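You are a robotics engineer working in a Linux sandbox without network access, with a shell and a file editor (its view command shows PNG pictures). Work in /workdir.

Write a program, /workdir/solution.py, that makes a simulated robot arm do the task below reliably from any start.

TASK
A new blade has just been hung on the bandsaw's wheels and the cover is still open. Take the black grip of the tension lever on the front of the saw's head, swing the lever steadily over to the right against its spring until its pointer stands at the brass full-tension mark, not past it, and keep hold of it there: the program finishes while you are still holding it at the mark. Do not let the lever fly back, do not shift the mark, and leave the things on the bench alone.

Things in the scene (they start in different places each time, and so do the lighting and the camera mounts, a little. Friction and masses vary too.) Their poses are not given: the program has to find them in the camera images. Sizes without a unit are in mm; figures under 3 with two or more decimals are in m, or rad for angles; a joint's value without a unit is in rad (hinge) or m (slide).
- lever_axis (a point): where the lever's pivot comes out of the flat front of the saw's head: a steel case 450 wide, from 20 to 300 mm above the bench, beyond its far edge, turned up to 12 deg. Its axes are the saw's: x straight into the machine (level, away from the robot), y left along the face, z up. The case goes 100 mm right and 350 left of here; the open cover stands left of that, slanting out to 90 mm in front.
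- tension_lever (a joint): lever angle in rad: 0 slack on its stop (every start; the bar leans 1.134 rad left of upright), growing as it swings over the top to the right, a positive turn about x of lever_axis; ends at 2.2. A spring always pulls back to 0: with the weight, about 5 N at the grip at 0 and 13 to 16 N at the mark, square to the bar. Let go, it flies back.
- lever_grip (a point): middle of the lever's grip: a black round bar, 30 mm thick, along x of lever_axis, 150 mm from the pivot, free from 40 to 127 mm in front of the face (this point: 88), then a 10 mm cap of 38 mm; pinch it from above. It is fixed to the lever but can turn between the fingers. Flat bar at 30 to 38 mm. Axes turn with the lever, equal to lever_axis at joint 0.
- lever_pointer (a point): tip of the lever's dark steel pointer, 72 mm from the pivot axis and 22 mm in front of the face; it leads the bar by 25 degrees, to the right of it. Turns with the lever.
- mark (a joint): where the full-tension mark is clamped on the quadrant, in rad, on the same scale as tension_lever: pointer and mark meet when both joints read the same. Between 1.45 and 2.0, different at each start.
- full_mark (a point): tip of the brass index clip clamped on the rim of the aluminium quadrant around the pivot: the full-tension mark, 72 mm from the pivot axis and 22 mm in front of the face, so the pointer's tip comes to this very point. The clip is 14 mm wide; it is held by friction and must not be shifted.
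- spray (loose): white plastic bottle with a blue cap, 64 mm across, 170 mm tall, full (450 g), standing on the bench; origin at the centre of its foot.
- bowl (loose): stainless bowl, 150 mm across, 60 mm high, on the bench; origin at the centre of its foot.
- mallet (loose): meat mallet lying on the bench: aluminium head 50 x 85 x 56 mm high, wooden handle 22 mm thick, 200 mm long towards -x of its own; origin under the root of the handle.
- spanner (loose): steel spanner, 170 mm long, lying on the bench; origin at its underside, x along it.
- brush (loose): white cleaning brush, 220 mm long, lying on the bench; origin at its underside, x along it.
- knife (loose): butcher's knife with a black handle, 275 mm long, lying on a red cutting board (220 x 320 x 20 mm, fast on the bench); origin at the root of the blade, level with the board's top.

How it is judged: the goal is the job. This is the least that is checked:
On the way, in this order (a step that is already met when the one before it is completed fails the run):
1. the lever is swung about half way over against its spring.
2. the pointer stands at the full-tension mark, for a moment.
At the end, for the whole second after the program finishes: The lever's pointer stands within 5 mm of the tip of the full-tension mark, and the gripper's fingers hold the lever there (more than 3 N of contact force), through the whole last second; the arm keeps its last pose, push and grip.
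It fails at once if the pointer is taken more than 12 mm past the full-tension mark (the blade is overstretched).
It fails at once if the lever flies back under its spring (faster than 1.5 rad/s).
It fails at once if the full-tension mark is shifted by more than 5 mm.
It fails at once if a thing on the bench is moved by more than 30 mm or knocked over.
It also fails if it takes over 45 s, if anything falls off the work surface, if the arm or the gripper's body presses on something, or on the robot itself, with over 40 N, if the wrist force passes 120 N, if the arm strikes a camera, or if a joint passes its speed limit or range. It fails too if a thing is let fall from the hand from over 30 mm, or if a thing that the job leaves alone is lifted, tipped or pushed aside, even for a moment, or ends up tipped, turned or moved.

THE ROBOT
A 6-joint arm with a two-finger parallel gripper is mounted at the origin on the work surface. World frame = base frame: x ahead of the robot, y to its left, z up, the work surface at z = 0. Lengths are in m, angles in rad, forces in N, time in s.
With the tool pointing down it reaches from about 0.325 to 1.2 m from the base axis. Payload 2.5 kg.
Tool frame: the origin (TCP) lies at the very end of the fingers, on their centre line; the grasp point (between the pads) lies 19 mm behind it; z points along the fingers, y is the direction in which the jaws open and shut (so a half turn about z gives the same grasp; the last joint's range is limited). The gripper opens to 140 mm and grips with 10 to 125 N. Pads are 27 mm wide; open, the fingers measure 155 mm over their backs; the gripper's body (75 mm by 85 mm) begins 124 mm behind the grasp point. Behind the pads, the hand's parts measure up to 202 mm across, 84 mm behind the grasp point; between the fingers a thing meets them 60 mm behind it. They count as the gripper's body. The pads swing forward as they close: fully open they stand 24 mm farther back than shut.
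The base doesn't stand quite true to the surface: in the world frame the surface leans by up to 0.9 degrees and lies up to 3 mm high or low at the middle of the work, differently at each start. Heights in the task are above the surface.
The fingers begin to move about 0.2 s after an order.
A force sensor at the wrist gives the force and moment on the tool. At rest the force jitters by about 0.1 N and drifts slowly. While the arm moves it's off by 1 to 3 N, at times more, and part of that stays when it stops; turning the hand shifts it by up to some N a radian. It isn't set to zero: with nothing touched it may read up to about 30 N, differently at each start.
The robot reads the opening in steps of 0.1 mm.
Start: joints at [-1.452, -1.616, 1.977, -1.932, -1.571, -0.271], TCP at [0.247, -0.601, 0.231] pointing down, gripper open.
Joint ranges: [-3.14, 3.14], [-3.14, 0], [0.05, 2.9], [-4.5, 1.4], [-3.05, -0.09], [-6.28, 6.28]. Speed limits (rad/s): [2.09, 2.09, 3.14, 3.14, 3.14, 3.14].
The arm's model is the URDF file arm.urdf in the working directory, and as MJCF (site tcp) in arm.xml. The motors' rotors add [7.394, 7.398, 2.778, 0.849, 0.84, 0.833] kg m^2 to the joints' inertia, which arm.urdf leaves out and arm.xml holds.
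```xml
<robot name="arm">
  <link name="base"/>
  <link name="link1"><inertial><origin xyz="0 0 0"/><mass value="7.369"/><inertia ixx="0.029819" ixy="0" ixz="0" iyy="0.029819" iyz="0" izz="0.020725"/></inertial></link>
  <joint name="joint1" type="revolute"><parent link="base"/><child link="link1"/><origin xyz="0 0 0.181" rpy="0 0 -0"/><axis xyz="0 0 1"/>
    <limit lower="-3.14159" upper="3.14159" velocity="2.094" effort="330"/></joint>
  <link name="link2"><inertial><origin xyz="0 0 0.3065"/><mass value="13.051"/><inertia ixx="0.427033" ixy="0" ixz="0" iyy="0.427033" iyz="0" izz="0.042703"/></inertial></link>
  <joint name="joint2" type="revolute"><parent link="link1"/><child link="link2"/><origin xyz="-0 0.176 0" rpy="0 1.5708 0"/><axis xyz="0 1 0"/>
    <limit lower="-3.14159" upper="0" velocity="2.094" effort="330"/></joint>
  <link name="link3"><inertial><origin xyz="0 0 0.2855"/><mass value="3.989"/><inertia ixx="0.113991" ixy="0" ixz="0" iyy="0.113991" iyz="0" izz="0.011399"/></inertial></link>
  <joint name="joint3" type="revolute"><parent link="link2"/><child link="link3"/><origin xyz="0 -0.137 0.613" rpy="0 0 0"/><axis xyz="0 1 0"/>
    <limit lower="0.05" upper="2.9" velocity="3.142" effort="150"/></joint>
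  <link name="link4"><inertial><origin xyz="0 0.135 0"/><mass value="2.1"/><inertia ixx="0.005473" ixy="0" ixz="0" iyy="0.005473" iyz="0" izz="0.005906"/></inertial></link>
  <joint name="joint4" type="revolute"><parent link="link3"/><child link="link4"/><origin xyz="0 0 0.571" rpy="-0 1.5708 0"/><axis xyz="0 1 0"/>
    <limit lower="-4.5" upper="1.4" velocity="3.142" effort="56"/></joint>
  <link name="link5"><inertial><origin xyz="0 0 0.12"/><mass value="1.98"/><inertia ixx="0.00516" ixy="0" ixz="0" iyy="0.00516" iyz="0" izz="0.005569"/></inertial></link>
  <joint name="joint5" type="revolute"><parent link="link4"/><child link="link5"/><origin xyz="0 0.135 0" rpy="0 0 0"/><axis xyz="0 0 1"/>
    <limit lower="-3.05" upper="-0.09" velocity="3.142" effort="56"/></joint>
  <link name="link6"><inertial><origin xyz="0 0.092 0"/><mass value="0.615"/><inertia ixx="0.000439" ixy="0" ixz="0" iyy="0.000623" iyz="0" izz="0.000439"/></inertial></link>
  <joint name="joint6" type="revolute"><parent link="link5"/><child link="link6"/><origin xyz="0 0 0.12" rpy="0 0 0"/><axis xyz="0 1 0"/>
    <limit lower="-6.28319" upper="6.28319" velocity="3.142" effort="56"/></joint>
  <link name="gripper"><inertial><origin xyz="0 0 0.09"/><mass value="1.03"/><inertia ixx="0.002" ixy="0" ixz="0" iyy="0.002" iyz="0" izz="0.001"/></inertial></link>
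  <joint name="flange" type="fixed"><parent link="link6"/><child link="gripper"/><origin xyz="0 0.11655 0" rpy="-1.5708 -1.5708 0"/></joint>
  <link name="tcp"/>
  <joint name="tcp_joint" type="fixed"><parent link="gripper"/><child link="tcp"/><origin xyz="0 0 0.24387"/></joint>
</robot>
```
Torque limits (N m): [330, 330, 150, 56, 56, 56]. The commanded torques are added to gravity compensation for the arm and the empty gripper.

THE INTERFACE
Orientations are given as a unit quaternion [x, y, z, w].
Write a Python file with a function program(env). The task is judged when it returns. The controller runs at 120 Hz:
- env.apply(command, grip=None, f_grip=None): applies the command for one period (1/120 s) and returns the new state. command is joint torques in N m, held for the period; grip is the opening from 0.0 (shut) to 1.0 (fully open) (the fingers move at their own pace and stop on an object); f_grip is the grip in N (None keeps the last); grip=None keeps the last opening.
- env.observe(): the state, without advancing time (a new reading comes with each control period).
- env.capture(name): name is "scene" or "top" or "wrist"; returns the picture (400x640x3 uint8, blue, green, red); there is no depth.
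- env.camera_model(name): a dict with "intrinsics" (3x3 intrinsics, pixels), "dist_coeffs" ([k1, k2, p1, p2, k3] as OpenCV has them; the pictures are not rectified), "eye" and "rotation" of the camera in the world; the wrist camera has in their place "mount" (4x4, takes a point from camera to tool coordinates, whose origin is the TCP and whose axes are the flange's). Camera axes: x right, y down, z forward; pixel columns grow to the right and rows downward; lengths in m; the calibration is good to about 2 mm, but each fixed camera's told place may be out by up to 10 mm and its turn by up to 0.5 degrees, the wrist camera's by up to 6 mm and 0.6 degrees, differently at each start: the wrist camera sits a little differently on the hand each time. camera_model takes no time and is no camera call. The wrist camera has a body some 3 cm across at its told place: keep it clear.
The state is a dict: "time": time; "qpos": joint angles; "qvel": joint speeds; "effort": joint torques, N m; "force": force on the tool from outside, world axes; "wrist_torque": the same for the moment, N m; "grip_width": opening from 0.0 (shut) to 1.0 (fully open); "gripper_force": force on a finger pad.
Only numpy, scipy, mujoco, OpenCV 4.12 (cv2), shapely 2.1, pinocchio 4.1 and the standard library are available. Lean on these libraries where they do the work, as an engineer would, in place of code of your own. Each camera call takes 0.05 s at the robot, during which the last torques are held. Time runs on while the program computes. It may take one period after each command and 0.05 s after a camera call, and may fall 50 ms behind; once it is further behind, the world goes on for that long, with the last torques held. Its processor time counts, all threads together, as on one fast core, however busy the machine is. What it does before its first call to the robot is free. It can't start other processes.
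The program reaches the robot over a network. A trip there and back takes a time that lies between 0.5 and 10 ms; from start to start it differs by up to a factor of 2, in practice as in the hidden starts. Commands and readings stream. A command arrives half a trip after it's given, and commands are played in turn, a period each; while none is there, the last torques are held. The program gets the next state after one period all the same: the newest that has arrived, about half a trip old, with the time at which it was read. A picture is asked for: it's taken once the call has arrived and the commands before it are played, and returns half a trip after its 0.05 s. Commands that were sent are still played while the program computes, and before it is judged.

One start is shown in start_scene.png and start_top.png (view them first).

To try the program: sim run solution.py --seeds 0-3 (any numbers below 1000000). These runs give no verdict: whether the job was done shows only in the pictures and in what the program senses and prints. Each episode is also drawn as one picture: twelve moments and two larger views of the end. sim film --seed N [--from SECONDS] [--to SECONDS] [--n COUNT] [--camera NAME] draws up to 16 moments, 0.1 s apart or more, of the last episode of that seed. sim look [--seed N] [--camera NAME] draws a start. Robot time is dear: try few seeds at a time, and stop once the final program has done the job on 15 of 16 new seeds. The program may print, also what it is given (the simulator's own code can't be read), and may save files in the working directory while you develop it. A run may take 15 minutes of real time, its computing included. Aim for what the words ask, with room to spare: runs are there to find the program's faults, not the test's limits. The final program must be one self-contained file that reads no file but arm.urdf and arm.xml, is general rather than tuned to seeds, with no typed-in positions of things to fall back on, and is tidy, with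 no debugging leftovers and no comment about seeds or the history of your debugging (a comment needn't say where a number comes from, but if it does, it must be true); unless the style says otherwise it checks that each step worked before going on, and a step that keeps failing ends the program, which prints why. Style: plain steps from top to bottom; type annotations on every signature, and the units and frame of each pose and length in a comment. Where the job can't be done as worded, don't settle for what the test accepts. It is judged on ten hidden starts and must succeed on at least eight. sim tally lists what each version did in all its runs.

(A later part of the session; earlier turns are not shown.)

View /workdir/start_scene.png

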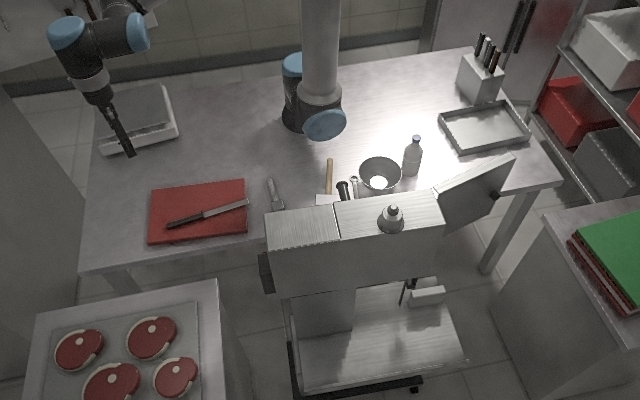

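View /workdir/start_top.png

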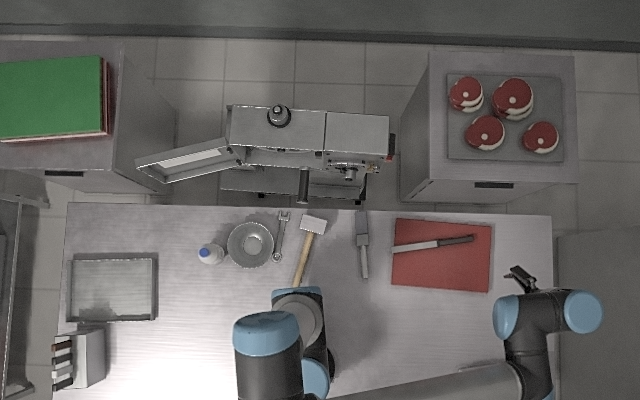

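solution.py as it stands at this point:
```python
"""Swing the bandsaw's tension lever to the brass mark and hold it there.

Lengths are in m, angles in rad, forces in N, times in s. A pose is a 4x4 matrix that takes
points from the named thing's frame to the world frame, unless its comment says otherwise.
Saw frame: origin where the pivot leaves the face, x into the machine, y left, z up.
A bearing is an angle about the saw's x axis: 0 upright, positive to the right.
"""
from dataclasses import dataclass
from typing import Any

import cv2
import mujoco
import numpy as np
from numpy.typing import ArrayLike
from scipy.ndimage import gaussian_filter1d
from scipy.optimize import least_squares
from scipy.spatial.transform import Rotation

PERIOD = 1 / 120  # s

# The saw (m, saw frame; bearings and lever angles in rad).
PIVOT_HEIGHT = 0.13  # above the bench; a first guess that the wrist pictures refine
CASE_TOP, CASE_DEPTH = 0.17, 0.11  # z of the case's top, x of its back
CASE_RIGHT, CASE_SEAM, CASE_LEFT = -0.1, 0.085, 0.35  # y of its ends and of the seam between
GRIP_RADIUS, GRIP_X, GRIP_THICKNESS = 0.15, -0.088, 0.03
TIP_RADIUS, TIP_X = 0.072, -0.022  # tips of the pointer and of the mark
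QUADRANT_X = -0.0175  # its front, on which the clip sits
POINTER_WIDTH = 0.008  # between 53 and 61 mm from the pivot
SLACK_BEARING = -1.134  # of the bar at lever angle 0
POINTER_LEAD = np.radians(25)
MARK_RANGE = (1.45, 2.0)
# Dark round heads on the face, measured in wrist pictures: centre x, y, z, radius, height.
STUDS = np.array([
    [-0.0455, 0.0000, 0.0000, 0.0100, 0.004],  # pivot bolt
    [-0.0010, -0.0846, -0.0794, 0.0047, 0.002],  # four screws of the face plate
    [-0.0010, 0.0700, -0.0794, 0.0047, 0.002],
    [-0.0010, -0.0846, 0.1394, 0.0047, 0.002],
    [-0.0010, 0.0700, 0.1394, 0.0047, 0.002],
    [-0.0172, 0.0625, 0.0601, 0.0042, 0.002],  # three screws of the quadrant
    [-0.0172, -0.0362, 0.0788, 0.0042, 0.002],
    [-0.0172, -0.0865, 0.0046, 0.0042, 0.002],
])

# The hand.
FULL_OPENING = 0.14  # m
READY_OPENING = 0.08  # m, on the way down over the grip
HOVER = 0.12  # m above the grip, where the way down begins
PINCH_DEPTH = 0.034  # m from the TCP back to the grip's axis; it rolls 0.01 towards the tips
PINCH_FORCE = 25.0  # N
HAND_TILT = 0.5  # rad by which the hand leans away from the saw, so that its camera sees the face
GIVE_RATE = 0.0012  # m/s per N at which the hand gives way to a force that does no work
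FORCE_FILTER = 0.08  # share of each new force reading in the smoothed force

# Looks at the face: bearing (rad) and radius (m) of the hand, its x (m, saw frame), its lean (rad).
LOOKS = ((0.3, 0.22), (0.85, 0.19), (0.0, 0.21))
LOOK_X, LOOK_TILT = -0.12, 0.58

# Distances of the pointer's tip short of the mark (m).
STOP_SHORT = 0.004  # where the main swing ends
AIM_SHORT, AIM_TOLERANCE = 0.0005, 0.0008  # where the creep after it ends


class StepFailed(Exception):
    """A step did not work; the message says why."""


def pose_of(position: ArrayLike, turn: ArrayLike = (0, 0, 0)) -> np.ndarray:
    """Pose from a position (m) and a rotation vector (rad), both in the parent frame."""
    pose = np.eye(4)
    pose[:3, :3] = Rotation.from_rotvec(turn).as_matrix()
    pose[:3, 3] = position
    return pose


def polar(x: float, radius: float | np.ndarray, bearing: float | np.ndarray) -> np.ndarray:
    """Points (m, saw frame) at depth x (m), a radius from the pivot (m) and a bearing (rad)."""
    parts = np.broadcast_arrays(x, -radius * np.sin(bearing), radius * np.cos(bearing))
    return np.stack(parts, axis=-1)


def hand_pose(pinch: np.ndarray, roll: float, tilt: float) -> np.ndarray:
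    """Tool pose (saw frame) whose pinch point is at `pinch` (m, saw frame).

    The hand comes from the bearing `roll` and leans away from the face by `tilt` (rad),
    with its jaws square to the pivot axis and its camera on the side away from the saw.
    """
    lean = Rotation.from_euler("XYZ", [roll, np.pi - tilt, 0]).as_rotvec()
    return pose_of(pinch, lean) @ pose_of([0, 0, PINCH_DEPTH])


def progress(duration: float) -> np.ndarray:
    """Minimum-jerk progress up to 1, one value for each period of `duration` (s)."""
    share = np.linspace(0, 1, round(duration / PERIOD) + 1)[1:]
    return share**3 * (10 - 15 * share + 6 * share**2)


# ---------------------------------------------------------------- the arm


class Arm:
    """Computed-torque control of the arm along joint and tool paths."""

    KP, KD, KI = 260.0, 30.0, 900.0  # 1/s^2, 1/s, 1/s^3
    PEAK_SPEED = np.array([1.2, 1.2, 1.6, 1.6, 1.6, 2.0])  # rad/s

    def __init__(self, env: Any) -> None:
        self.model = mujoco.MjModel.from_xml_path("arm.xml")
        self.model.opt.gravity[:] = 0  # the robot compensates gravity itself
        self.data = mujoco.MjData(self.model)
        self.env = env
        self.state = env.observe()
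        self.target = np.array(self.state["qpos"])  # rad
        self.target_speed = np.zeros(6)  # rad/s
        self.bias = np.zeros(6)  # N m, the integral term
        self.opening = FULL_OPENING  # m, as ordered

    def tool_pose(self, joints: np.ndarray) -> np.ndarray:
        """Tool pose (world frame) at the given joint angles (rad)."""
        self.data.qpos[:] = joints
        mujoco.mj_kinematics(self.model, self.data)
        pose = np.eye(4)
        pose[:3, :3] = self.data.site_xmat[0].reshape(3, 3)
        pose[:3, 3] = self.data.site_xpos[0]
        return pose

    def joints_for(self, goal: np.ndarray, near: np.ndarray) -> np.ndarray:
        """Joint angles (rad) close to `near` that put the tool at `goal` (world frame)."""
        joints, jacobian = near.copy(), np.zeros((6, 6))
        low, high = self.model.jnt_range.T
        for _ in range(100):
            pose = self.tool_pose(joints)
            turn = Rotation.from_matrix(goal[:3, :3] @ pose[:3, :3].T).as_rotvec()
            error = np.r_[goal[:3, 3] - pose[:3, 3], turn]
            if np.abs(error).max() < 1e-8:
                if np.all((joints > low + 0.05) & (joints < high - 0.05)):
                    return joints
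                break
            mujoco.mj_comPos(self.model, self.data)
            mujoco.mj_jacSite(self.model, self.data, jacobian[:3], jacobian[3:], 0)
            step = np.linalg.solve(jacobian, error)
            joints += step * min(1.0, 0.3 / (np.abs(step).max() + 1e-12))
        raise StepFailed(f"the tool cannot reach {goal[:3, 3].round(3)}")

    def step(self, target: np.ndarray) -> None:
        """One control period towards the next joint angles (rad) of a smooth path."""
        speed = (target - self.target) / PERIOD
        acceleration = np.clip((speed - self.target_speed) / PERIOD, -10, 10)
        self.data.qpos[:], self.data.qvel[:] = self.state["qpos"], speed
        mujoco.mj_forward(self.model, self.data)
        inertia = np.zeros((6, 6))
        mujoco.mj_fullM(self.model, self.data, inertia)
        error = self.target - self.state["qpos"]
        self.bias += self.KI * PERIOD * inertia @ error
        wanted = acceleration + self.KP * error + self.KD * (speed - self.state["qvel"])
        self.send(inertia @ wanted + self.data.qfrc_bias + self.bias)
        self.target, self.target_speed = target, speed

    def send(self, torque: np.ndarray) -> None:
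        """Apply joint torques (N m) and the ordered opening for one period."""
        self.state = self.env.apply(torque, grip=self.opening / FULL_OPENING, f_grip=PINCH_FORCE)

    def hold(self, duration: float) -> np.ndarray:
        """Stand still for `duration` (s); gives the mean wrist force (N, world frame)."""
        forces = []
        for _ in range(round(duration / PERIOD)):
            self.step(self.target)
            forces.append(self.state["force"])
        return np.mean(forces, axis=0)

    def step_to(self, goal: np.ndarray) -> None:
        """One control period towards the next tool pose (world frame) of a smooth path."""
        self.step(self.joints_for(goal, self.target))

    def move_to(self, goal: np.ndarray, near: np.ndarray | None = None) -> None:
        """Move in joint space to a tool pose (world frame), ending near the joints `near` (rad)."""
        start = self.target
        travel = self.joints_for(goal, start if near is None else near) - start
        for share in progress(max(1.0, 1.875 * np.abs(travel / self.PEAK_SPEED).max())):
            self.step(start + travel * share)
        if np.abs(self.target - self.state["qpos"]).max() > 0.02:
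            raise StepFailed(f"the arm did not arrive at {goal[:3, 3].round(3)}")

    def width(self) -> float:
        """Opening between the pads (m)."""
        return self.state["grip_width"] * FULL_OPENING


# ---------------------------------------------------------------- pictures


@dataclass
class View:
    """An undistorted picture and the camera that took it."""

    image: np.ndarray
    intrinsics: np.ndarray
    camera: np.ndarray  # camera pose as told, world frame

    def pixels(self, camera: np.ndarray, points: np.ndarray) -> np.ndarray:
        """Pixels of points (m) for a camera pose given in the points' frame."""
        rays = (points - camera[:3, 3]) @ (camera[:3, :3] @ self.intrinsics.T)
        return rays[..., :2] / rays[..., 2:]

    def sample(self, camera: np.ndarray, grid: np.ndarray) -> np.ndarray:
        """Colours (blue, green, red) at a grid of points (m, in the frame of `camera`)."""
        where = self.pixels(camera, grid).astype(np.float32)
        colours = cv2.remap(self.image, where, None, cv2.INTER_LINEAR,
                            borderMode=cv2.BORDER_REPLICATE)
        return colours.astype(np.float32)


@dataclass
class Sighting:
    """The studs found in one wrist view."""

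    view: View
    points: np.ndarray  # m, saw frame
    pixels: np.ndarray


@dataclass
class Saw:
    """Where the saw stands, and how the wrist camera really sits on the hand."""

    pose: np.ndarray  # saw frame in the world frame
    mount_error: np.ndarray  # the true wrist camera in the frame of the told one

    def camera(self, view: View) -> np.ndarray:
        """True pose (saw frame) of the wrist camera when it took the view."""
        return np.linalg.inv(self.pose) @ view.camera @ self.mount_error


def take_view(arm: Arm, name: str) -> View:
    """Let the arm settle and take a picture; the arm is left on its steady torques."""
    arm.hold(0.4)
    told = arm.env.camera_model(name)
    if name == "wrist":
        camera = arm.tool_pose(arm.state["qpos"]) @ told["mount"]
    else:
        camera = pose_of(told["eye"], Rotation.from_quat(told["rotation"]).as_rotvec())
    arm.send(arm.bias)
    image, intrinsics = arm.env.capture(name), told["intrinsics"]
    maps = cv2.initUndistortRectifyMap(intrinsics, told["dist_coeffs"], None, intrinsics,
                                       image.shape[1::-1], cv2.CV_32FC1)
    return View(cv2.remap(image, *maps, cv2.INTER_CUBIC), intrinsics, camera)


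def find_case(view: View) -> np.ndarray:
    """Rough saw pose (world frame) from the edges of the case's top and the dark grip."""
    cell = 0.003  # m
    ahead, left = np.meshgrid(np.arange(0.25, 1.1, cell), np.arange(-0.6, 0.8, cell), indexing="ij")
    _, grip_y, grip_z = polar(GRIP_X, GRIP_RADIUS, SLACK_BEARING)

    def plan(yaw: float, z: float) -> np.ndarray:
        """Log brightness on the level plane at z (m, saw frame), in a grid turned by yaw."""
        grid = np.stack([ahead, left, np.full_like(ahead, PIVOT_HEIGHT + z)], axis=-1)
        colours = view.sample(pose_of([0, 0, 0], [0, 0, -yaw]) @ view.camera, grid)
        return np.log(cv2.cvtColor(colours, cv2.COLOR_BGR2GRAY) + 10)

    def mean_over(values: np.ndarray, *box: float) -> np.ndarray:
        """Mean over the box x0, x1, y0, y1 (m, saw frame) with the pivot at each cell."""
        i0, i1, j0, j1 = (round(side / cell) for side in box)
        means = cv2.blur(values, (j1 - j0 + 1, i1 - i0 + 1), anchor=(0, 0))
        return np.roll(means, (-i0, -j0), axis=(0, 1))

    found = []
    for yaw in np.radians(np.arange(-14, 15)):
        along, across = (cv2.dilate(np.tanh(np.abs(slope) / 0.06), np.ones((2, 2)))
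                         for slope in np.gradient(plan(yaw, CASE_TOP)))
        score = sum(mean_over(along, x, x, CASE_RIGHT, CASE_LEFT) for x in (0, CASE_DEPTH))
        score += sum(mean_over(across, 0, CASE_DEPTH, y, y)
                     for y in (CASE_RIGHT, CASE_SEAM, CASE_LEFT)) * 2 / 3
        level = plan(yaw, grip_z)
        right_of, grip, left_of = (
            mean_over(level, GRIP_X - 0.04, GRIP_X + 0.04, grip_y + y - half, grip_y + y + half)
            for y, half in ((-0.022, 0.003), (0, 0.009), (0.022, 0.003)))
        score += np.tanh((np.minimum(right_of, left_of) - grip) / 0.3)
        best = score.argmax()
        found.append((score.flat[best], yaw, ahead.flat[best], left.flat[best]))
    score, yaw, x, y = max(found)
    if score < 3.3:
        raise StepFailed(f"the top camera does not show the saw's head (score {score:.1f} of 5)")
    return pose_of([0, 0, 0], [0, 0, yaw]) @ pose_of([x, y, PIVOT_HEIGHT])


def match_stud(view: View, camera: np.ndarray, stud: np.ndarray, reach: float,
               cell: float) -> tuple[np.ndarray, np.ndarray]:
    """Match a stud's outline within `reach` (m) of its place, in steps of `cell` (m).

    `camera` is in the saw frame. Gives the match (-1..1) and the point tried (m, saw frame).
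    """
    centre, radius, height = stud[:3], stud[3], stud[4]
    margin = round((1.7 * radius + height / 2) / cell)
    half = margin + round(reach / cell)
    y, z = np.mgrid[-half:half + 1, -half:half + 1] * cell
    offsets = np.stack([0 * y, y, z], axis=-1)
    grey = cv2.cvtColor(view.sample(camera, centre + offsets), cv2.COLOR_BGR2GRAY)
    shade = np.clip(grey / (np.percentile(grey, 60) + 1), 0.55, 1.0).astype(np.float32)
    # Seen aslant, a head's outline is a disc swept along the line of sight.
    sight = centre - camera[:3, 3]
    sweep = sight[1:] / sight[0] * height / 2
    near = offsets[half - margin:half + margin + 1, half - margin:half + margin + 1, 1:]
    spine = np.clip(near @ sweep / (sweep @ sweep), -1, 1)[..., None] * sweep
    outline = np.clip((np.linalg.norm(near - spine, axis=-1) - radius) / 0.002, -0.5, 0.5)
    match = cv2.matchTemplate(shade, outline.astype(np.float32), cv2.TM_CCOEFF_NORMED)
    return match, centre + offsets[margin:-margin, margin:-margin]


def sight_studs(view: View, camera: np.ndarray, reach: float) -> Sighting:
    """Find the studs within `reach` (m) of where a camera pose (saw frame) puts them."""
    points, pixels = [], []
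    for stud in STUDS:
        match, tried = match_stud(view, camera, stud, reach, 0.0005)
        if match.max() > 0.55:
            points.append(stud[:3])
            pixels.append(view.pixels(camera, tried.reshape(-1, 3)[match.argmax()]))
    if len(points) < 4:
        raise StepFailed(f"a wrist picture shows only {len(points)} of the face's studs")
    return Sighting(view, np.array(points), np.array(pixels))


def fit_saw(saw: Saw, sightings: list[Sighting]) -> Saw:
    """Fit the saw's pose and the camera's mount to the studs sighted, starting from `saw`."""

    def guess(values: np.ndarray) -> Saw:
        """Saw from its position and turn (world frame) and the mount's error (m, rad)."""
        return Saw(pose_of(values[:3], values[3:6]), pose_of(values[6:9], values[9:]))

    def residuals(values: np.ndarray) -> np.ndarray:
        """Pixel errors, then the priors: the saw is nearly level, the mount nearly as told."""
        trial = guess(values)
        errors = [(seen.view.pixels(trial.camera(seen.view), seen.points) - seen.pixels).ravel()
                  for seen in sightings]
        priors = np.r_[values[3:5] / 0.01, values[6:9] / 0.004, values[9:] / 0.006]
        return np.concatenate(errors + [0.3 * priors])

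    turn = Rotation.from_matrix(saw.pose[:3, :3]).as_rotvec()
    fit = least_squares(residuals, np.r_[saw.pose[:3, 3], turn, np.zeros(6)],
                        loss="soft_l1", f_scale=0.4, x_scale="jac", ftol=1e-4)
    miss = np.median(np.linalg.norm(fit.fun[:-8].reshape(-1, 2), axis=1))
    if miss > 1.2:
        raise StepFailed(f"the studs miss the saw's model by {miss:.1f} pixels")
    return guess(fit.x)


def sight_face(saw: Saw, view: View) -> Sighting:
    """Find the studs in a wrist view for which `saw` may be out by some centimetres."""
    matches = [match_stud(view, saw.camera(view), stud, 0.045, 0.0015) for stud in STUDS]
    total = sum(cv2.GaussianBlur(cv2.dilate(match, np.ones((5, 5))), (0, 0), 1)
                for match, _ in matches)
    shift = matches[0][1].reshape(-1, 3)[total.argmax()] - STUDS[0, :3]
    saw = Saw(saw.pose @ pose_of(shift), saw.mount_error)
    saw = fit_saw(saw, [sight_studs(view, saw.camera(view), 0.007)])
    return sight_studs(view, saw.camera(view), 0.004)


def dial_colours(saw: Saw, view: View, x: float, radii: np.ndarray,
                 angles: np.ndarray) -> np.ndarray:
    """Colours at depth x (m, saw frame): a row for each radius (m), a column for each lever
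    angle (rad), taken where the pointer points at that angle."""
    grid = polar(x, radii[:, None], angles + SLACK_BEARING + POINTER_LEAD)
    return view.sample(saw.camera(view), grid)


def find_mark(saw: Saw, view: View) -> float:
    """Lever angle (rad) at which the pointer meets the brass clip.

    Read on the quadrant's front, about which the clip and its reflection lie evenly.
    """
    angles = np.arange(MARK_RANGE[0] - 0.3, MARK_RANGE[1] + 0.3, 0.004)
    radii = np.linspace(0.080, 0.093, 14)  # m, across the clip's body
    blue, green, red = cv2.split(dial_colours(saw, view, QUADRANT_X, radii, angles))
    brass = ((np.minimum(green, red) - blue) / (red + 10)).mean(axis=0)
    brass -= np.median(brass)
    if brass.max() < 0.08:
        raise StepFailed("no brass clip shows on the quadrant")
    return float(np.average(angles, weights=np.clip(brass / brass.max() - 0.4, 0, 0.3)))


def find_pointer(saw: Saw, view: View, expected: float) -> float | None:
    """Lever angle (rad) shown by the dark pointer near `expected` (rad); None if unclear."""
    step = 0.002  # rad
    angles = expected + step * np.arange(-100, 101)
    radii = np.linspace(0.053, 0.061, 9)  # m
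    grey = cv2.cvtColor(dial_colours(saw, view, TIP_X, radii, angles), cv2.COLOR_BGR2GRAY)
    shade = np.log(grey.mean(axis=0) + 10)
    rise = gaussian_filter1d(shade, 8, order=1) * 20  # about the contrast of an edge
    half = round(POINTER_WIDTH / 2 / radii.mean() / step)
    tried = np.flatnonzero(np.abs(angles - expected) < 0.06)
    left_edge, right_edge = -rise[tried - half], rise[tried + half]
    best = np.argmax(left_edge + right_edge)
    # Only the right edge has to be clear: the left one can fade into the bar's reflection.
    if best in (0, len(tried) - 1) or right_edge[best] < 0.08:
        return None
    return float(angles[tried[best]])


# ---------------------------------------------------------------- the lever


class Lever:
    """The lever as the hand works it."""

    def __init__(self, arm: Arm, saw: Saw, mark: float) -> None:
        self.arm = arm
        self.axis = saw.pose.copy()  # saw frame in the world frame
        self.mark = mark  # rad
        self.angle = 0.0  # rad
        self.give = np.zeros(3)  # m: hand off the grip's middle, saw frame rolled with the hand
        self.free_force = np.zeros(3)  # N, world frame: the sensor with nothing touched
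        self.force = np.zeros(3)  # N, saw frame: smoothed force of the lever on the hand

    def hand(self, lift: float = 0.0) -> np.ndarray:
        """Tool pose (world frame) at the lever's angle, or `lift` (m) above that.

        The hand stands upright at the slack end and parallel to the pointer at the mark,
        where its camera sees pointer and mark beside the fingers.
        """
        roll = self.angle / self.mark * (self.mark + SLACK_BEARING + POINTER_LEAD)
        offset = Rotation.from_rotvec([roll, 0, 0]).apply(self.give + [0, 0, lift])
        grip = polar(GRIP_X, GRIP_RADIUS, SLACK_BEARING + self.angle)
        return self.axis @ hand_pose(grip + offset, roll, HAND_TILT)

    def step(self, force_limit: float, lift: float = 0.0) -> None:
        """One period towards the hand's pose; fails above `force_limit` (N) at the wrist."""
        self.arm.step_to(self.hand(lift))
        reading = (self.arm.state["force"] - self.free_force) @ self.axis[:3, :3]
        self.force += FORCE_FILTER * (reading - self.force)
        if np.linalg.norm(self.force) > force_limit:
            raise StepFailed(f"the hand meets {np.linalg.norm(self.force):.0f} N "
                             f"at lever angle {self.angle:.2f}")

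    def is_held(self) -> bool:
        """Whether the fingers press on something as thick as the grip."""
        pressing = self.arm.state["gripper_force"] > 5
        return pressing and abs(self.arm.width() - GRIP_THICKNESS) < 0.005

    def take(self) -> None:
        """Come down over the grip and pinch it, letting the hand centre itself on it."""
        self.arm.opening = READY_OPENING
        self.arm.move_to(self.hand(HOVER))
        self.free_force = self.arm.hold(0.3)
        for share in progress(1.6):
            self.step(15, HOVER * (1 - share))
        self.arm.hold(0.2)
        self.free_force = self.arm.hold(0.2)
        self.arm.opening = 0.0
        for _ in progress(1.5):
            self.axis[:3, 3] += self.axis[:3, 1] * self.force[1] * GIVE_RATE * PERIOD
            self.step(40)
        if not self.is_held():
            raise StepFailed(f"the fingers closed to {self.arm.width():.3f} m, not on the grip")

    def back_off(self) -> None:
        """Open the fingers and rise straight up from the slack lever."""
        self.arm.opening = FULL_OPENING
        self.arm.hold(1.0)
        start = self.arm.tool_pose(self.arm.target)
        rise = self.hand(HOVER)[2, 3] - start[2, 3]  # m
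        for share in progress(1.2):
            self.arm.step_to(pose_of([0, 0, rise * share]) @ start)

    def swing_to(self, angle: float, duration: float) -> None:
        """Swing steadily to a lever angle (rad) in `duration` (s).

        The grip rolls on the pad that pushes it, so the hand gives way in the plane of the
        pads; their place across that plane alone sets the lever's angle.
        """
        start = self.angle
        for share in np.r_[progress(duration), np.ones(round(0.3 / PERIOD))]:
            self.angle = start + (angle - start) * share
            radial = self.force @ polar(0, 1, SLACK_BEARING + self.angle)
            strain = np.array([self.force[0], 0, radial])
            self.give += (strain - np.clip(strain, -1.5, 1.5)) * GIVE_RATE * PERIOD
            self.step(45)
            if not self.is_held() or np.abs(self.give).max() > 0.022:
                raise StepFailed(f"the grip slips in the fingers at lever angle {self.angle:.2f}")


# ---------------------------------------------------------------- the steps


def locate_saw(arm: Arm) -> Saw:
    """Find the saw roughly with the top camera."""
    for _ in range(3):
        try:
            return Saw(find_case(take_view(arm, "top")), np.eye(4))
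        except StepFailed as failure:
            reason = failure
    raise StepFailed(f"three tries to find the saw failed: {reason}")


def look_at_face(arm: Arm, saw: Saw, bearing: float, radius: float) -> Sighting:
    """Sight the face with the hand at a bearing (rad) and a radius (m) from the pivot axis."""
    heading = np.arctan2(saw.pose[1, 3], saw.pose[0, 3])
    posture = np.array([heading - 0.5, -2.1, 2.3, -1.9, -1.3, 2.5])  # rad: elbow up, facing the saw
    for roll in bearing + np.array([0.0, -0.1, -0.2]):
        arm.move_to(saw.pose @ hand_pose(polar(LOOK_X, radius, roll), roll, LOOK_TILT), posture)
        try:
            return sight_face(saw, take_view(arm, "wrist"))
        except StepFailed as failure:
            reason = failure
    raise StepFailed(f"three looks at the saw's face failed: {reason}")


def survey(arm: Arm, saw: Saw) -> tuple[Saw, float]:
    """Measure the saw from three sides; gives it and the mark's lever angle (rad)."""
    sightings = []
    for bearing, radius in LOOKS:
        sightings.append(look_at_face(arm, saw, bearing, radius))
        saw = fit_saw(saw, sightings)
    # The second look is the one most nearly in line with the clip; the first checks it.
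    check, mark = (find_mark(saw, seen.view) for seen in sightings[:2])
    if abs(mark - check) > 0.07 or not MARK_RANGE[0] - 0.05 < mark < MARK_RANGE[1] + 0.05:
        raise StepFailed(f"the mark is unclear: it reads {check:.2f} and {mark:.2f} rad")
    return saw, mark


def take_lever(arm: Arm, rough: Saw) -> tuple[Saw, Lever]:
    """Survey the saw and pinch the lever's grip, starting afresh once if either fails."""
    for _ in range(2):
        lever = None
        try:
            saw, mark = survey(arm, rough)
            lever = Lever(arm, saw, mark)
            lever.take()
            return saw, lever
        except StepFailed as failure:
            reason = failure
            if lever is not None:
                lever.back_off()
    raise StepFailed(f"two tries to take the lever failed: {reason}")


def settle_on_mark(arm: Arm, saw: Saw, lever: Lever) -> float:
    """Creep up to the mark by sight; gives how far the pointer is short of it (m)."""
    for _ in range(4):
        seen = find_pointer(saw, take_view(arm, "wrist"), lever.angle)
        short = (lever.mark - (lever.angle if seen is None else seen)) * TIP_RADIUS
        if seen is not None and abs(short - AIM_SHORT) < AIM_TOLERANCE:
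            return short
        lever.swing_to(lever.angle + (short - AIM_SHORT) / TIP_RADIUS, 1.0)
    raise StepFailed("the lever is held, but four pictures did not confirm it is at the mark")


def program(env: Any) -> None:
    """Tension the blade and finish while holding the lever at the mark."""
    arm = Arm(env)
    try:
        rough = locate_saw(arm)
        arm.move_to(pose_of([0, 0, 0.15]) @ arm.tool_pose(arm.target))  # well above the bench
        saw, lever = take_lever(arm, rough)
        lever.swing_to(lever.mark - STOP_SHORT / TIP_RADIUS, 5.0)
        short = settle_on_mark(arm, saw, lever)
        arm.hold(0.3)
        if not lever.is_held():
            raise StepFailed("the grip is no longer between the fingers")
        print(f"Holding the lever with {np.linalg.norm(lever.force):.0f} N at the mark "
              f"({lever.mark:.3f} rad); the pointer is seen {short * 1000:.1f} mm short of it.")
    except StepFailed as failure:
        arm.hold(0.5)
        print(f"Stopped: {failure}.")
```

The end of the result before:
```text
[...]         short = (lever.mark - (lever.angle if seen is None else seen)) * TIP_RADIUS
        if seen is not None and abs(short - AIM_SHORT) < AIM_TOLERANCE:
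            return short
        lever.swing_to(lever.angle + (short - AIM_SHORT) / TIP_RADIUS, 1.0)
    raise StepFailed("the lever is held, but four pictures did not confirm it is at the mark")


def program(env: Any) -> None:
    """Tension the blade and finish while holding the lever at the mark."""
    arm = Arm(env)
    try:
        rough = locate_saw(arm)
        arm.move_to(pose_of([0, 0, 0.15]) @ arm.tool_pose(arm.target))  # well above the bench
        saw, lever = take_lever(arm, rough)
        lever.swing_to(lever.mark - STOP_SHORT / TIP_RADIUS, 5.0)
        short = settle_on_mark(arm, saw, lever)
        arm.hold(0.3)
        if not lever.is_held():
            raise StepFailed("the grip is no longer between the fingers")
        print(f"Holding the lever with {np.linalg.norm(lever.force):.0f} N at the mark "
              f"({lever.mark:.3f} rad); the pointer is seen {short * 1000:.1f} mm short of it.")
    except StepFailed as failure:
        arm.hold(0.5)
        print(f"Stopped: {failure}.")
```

```bash
cd /workdir; python3 - <<'E'
s=open('solution.py').read()
def rep(a,b):
    global s
    assert s.count(a)==1,a
    s=s.replace(a,b)
rep('''        The hand stands upright at the slack end and parallel to the pointer at the mark,
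        where its camera sees pointer and mark beside the fingers.''','''        The hand comes from above at the slack end and from the pointer's own bearing at the
        mark, where its camera sees the pointer beside the fingers.''')
rep("  # well above the bench","  # 0.15 m straight up")
rep('''    ahead, left = np.meshgrid''','''    # The area searched (m), along the world's axes turned by the yaw being tried.
    ahead, left = np.meshgrid''')
rep('''    centre, radius, height = stud[:3], stud[3], stud[4]
''','''    centre, radius, height = stud[:3], stud[3], stud[4]  # m, saw frame
''')
rep("        start = self.arm.tool_pose(self.arm.target)\n","        start = self.arm.tool_pose(self.arm.target)  # world frame\n")
open('solution.py','w').write(s)
E
sim run solution.py --seeds 100-103 | tee o1.txt
```

```text
seed 100: ran (21.98 s, 0.23 s of it while the program computed)
  peaks (forces smoothed over 0.04 s; joint_speed as a share of its limit): {'wrist_N': 22.65, 'joint_speed': 0.63}
  printed:
    Holding the lever with 19 N at the mark (1.988 rad); the pointer is seen 0.8 mm short of it.
seed 101: ran (21.46 s, 0.26 s of it while the program computed)
  peaks (forces smoothed over 0.04 s; joint_speed as a share of its limit): {'wrist_N': 19.2, 'joint_speed': 0.63}
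  printed:
    Holding the lever with 17 N at the mark (1.613 rad); the pointer is seen 0.6 mm short of it.
seed 102: ran (21.54 s, 0.23 s of it while the program computed)
  peaks (forces smoothed over 0.04 s; joint_speed as a share of its limit): {'wrist_N': 21.44, 'joint_speed': 0.63}
  printed:
    Holding the lever with 19 N at the mark (1.826 rad); the pointer is seen 0.6 mm short of it.
seed 103: ran (21.2 s, 0.25 s of it while the program computed)
  peaks (forces smoothed over 0.04 s; joint_speed as a share of its limit): {'wrist_N': 20.83, 'joint_speed': 0.63}
  printed:
    Holding the lever with 19 N at the mark (1.924 rad); the pointer is seen 0.6 mm short of it.
seed 100 drawn, picture: /workdir/pics/film_17_100.png
seed 101 drawn, picture: /workdir/pics/film_17_101.png
seed 102 drawn, picture: /workdir/pics/film_17_102.png
seed 103 drawn, picture: /workdir/pics/film_17_103.png
4 run
```

```bash
cd /workdir; sim run solution.py --seeds 104-107 | tee o2.txt; sim film --seed 103 --from 20.5 --to 23 --n 6 --camera wrist
```

```text
seed 104: ran (22.05 s, 0.27 s of it while the program computed)
  peaks (forces smoothed over 0.04 s; joint_speed as a share of its limit): {'wrist_N': 18.98, 'joint_speed': 0.63}
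  printed:
    Holding the lever with 18 N at the mark (1.654 rad); the pointer is seen 0.9 mm short of it.
seed 105: ran (21.87 s, 0.25 s of it while the program computed)
  peaks (forces smoothed over 0.04 s; joint_speed as a share of its limit): {'wrist_N': 19.92, 'joint_speed': 0.63}
  printed:
    Holding the lever with 16 N at the mark (1.668 rad); the pointer is seen 1.1 mm short of it.
seed 106: ran (21.39 s, 0.25 s of it while the program computed)
  peaks (forces smoothed over 0.04 s; joint_speed as a share of its limit): {'wrist_N': 21.86, 'joint_speed': 0.63}
  printed:
    Holding the lever with 19 N at the mark (1.979 rad); the pointer is seen 0.5 mm short of it.
seed 107: ran (21.37 s, 0.27 s of it while the program computed)
  peaks (forces smoothed over 0.04 s; joint_speed as a share of its limit): {'wrist_N': 20.48, 'joint_speed': 0.63}
  printed:
    Holding the lever with 18 N at the mark (1.721 rad); the pointer is seen 0.8 mm short of it.
seed 104 drawn, picture: /workdir/pics/film_21_104.png
seed 105 drawn, picture: /workdir/pics/film_21_105.png
seed 106 drawn, picture: /workdir/pics/film_21_106.png
seed 107 drawn, picture: /workdir/pics/film_21_107.png
4 run
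picture: /workdir/pics/part_0_103.png
```

View /workdir/pics/part_0_103.png

```bash
cd /workdir; sim run solution.py --seeds 108-111 | tee o3.txt
```

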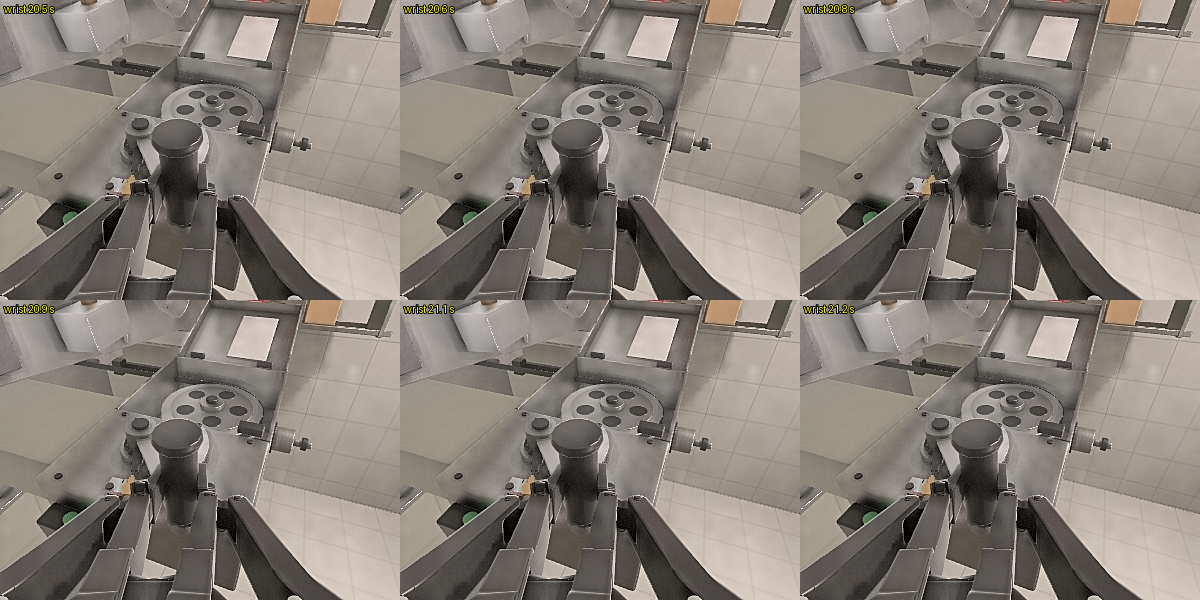

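```text
seed 108: ran (21.62 s, 0.23 s of it while the program computed)
  peaks (forces smoothed over 0.04 s; joint_speed as a share of its limit): {'wrist_N': 19.51, 'joint_speed': 0.63}
  printed:
    Holding the lever with 17 N at the mark (1.581 rad); the pointer is seen 0.8 mm short of it.
seed 109: ran (21.85 s, 0.24 s of it while the program computed)
  peaks (forces smoothed over 0.04 s; joint_speed as a share of its limit): {'wrist_N': 19.62, 'joint_speed': 0.63}
  printed:
    Holding the lever with 18 N at the mark (1.781 rad); the pointer is seen 0.9 mm short of it.
seed 110: ran (21.49 s, 0.24 s of it while the program computed)
  peaks (forces smoothed over 0.04 s; joint_speed as a share of its limit): {'wrist_N': 18.97, 'joint_speed': 0.63}
  printed:
    Holding the lever with 17 N at the mark (1.583 rad); the pointer is seen 0.9 mm short of it.
seed 111: ran (21.19 s, 0.23 s of it while the program computed)
  peaks (forces smoothed over 0.04 s; joint_speed as a share of its limit): {'wrist_N': 20.55, 'joint_speed': 0.64}
  printed:
    Holding the lever with 18 N at the mark (1.875 rad); the pointer is seen 0.5 mm short of it.
seed 108 drawn, picture: /workdir/pics/film_25_108.png
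seed 109 drawn, picture: /workdir/pics/film_25_109.png
seed 110 drawn, picture: /workdir/pics/film_25_110.png
seed 111 drawn, picture: /workdir/pics/film_25_111.png
4 run
```

```bash
cd /workdir; sim run solution.py --seeds 112-115 | tee o4.txt; python3 - <<'E'
import cv2,numpy as np,re
fs=re.findall(r'/workdir/pics/film\S+',''.join(open(f'o{i}.txt').read() for i in range(1,5)))
A=[];B=[]
for f in fs:
    im=cv2.imread(f);c=cv2.resize(im[875:975,155:255],None,fx=3.2,fy=3.2,interpolation=cv2.INTER_CUBIC);c=np.clip(c*(115/np.median(c)),0,255).astype(np.uint8);cv2.putText(c,f[-7:-4],(3,18),0,.6,(0,255,255),2);A.append(c)
    B.append(np.hstack([im[60:150,50:250],im[510:600,950:1150]]))
cv2.imwrite('c.png',np.vstack([np.hstack(A[i:i+4]) for i in range(0,16,4)]))
cv2.imwrite('z.png',cv2.resize(np.vstack([np.hstack(B[i:i+2]) for i in range(0,16,2)]),None,fx=1.7,fy=1.7,interpolation=cv2.INTER_CUBIC))
E
sim tally
```

View /workdir/c.png

View /workdir/z.png

```text
seed 112: ran (22.42 s, 0.23 s of it while the program computed)
  peaks (forces smoothed over 0.04 s; joint_speed as a share of its limit): {'wrist_N': 18.07, 'joint_speed': 0.63}
  printed:
    Holding the lever with 17 N at the mark (1.487 rad); the pointer is seen 0.6 mm short of it.
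seed 113: ran (23.07 s, 0.24 s of it while the program computed)
  peaks (forces smoothed over 0.04 s; joint_speed as a share of its limit): {'wrist_N': 19.49, 'joint_speed': 0.63}
  printed:
    Holding the lever with 18 N at the mark (1.704 rad); the pointer is seen -0.1 mm short of it.
seed 114: ran (21.27 s, 0.26 s of it while the program computed)
  peaks (forces smoothed over 0.04 s; joint_speed as a share of its limit): {'wrist_N': 21.2, 'joint_speed': 0.63}
  printed:
    Holding the lever with 18 N at the mark (1.782 rad); the pointer is seen 0.4 mm short of it.
seed 115: ran (21.35 s, 0.23 s of it while the program computed)
  peaks (forces smoothed over 0.04 s; joint_speed as a share of its limit): {'wrist_N': 16.74, 'joint_speed': 0.63}
  printed:
    Holding the lever with 16 N at the mark (1.446 rad); the pointer is seen 0.9 mm short of it.
seed 112 drawn, picture: /workdir/pics/film_29_112.png
seed 113 drawn, picture: /workdir/pics/film_29_113.png
seed 114 drawn, picture: /workdir/pics/film_29_114.png
seed 115 drawn, picture: /workdir/pics/film_29_115.png
4 run
version 1, probe.py: 1 runs, on seeds 1; peak wrist force 0 N, highest fall 0 mm, largest shift of a thing to be left alone 0 mm
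version 2, probe.py: 2 runs, on seeds 1-2; peak wrist force 0 N, highest fall 0 mm, largest shift of a thing to be left alone 0 mm
version 3, probe.py: 2 runs, on seeds 1-2; peak wrist force 2 N, highest fall 0 mm, largest shift of a thing to be left alone 0 mm
version 4, dev.py: 1 runs, on seeds 1; peak wrist force 3 N, highest fall 0 mm, largest shift of a thing to be left alone 0 mm
version 5, dev.py: 1 runs, on seeds 2; peak wrist force 70 N, highest fall 0 mm, largest shift of a thing to be left alone 0 mm
version 6, dev.py: 2 runs, on seeds 3-4; peak wrist force 21 N, highest fall 0 mm, largest shift of a thing to be left alone 0 mm
version 7, dev.py: 4 runs, on seeds 5-8; peak wrist force 22 N, highest fall 0 mm, largest shift of a thing to be left alone 0 mm
version 8, solution.py as it stands: 16 runs, on seeds 100-115; peak wrist force 23 N, highest fall 0 mm, largest shift of a thing to be left alone 0 mm
```

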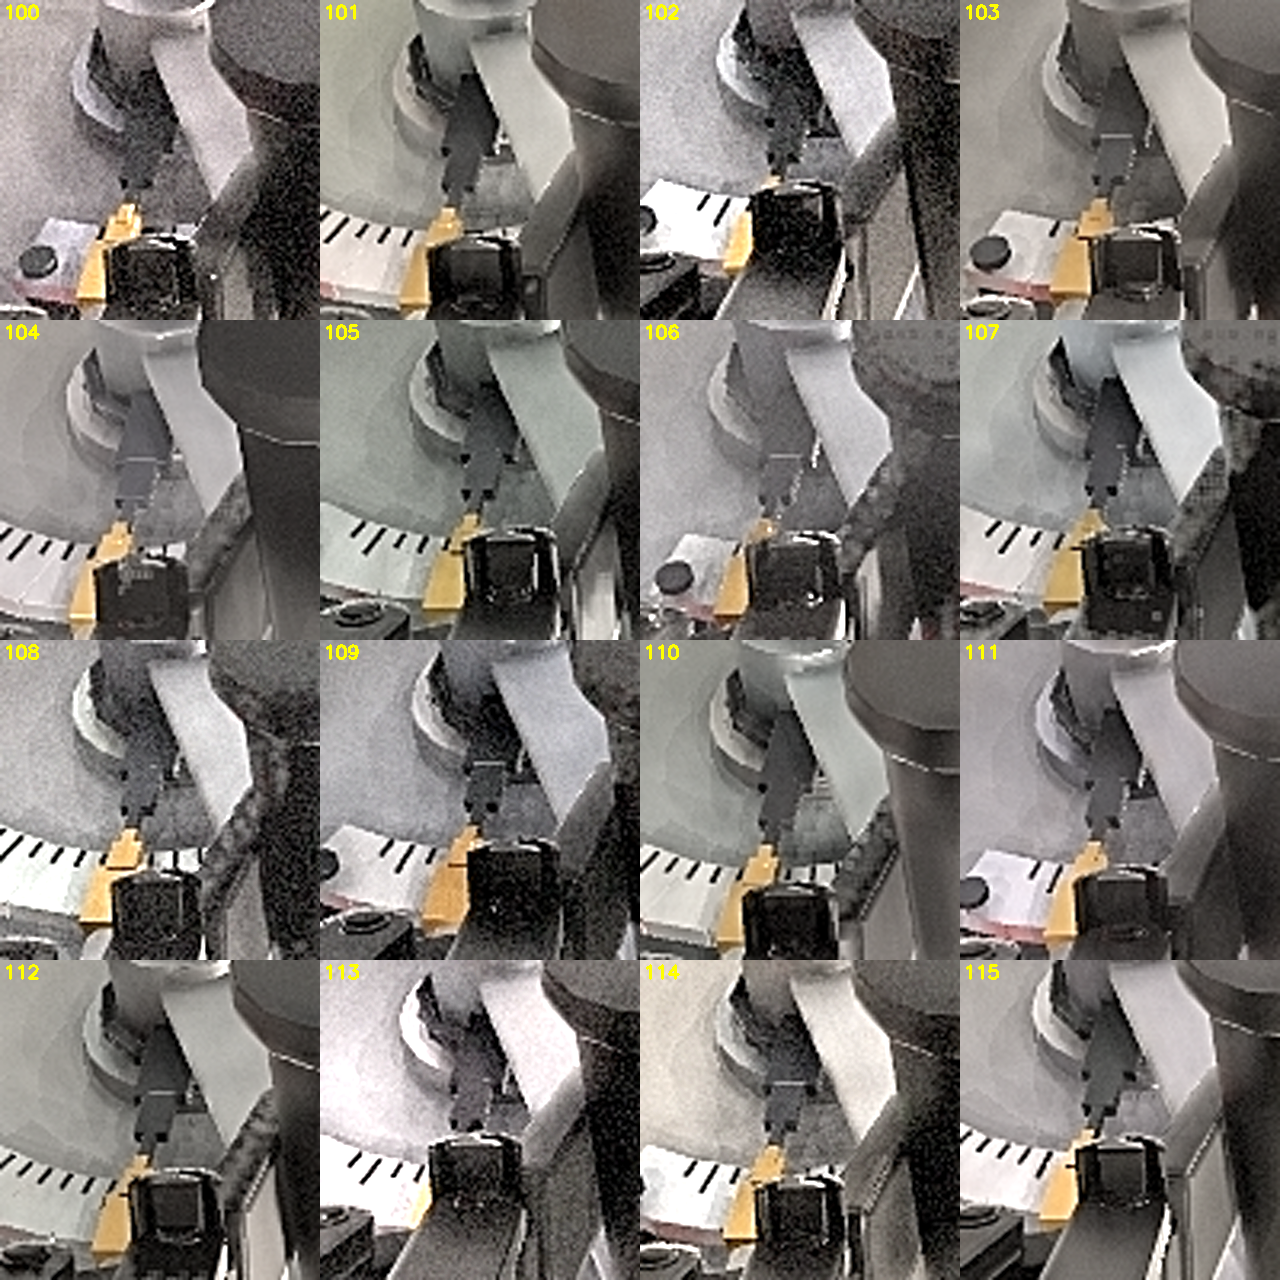

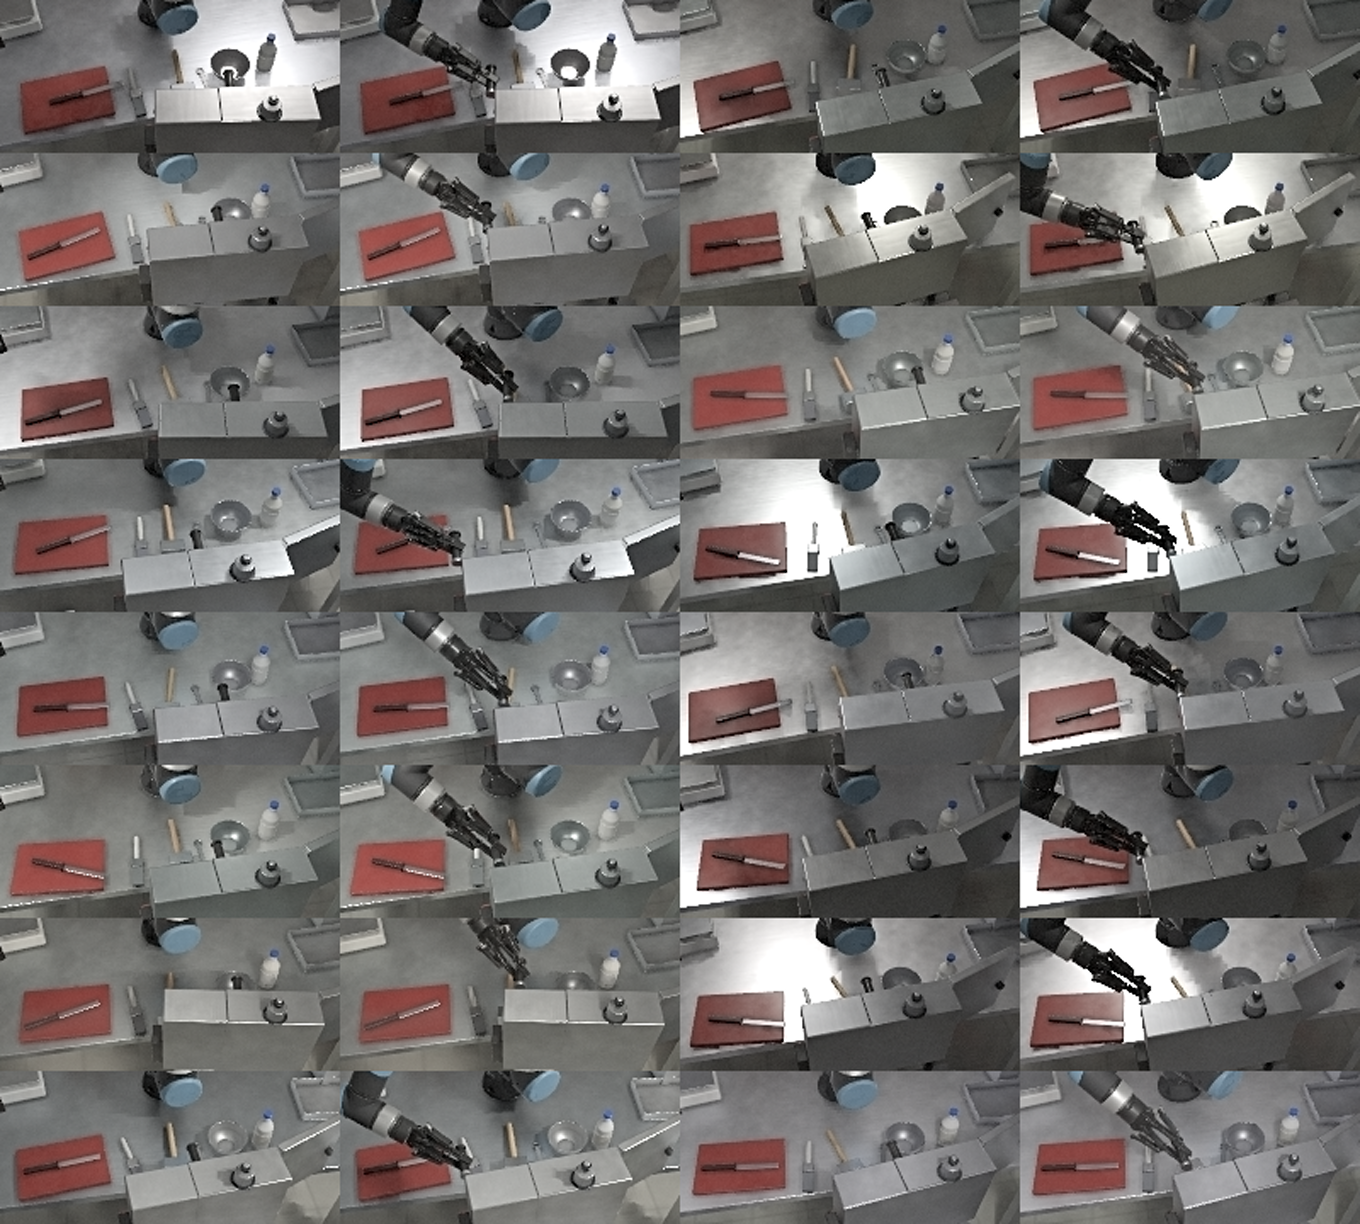

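```bash
cd /workdir; rm -rf ba.py ba2.py ba3.py cal.py clear.py core.py dev.py g.py hv.py mk.py off.py probe.py pt.py rec.py show.py t.py top_t.py x1.py o[1-4].txt out.txt c.png m.png m0.png m1.png m_prev2.png z.png data tops __pycache__; ls; sim tally | tail -1
```

```text
arm.urdf
arm.xml
pics
solution.py
start_scene.png
start_top.png
version 8, solution.py as it stands: 16 runs, on seeds 100-115; peak wrist force 23 N, highest fall 0 mm, largest shift of a thing to be left alone 0 mm
```

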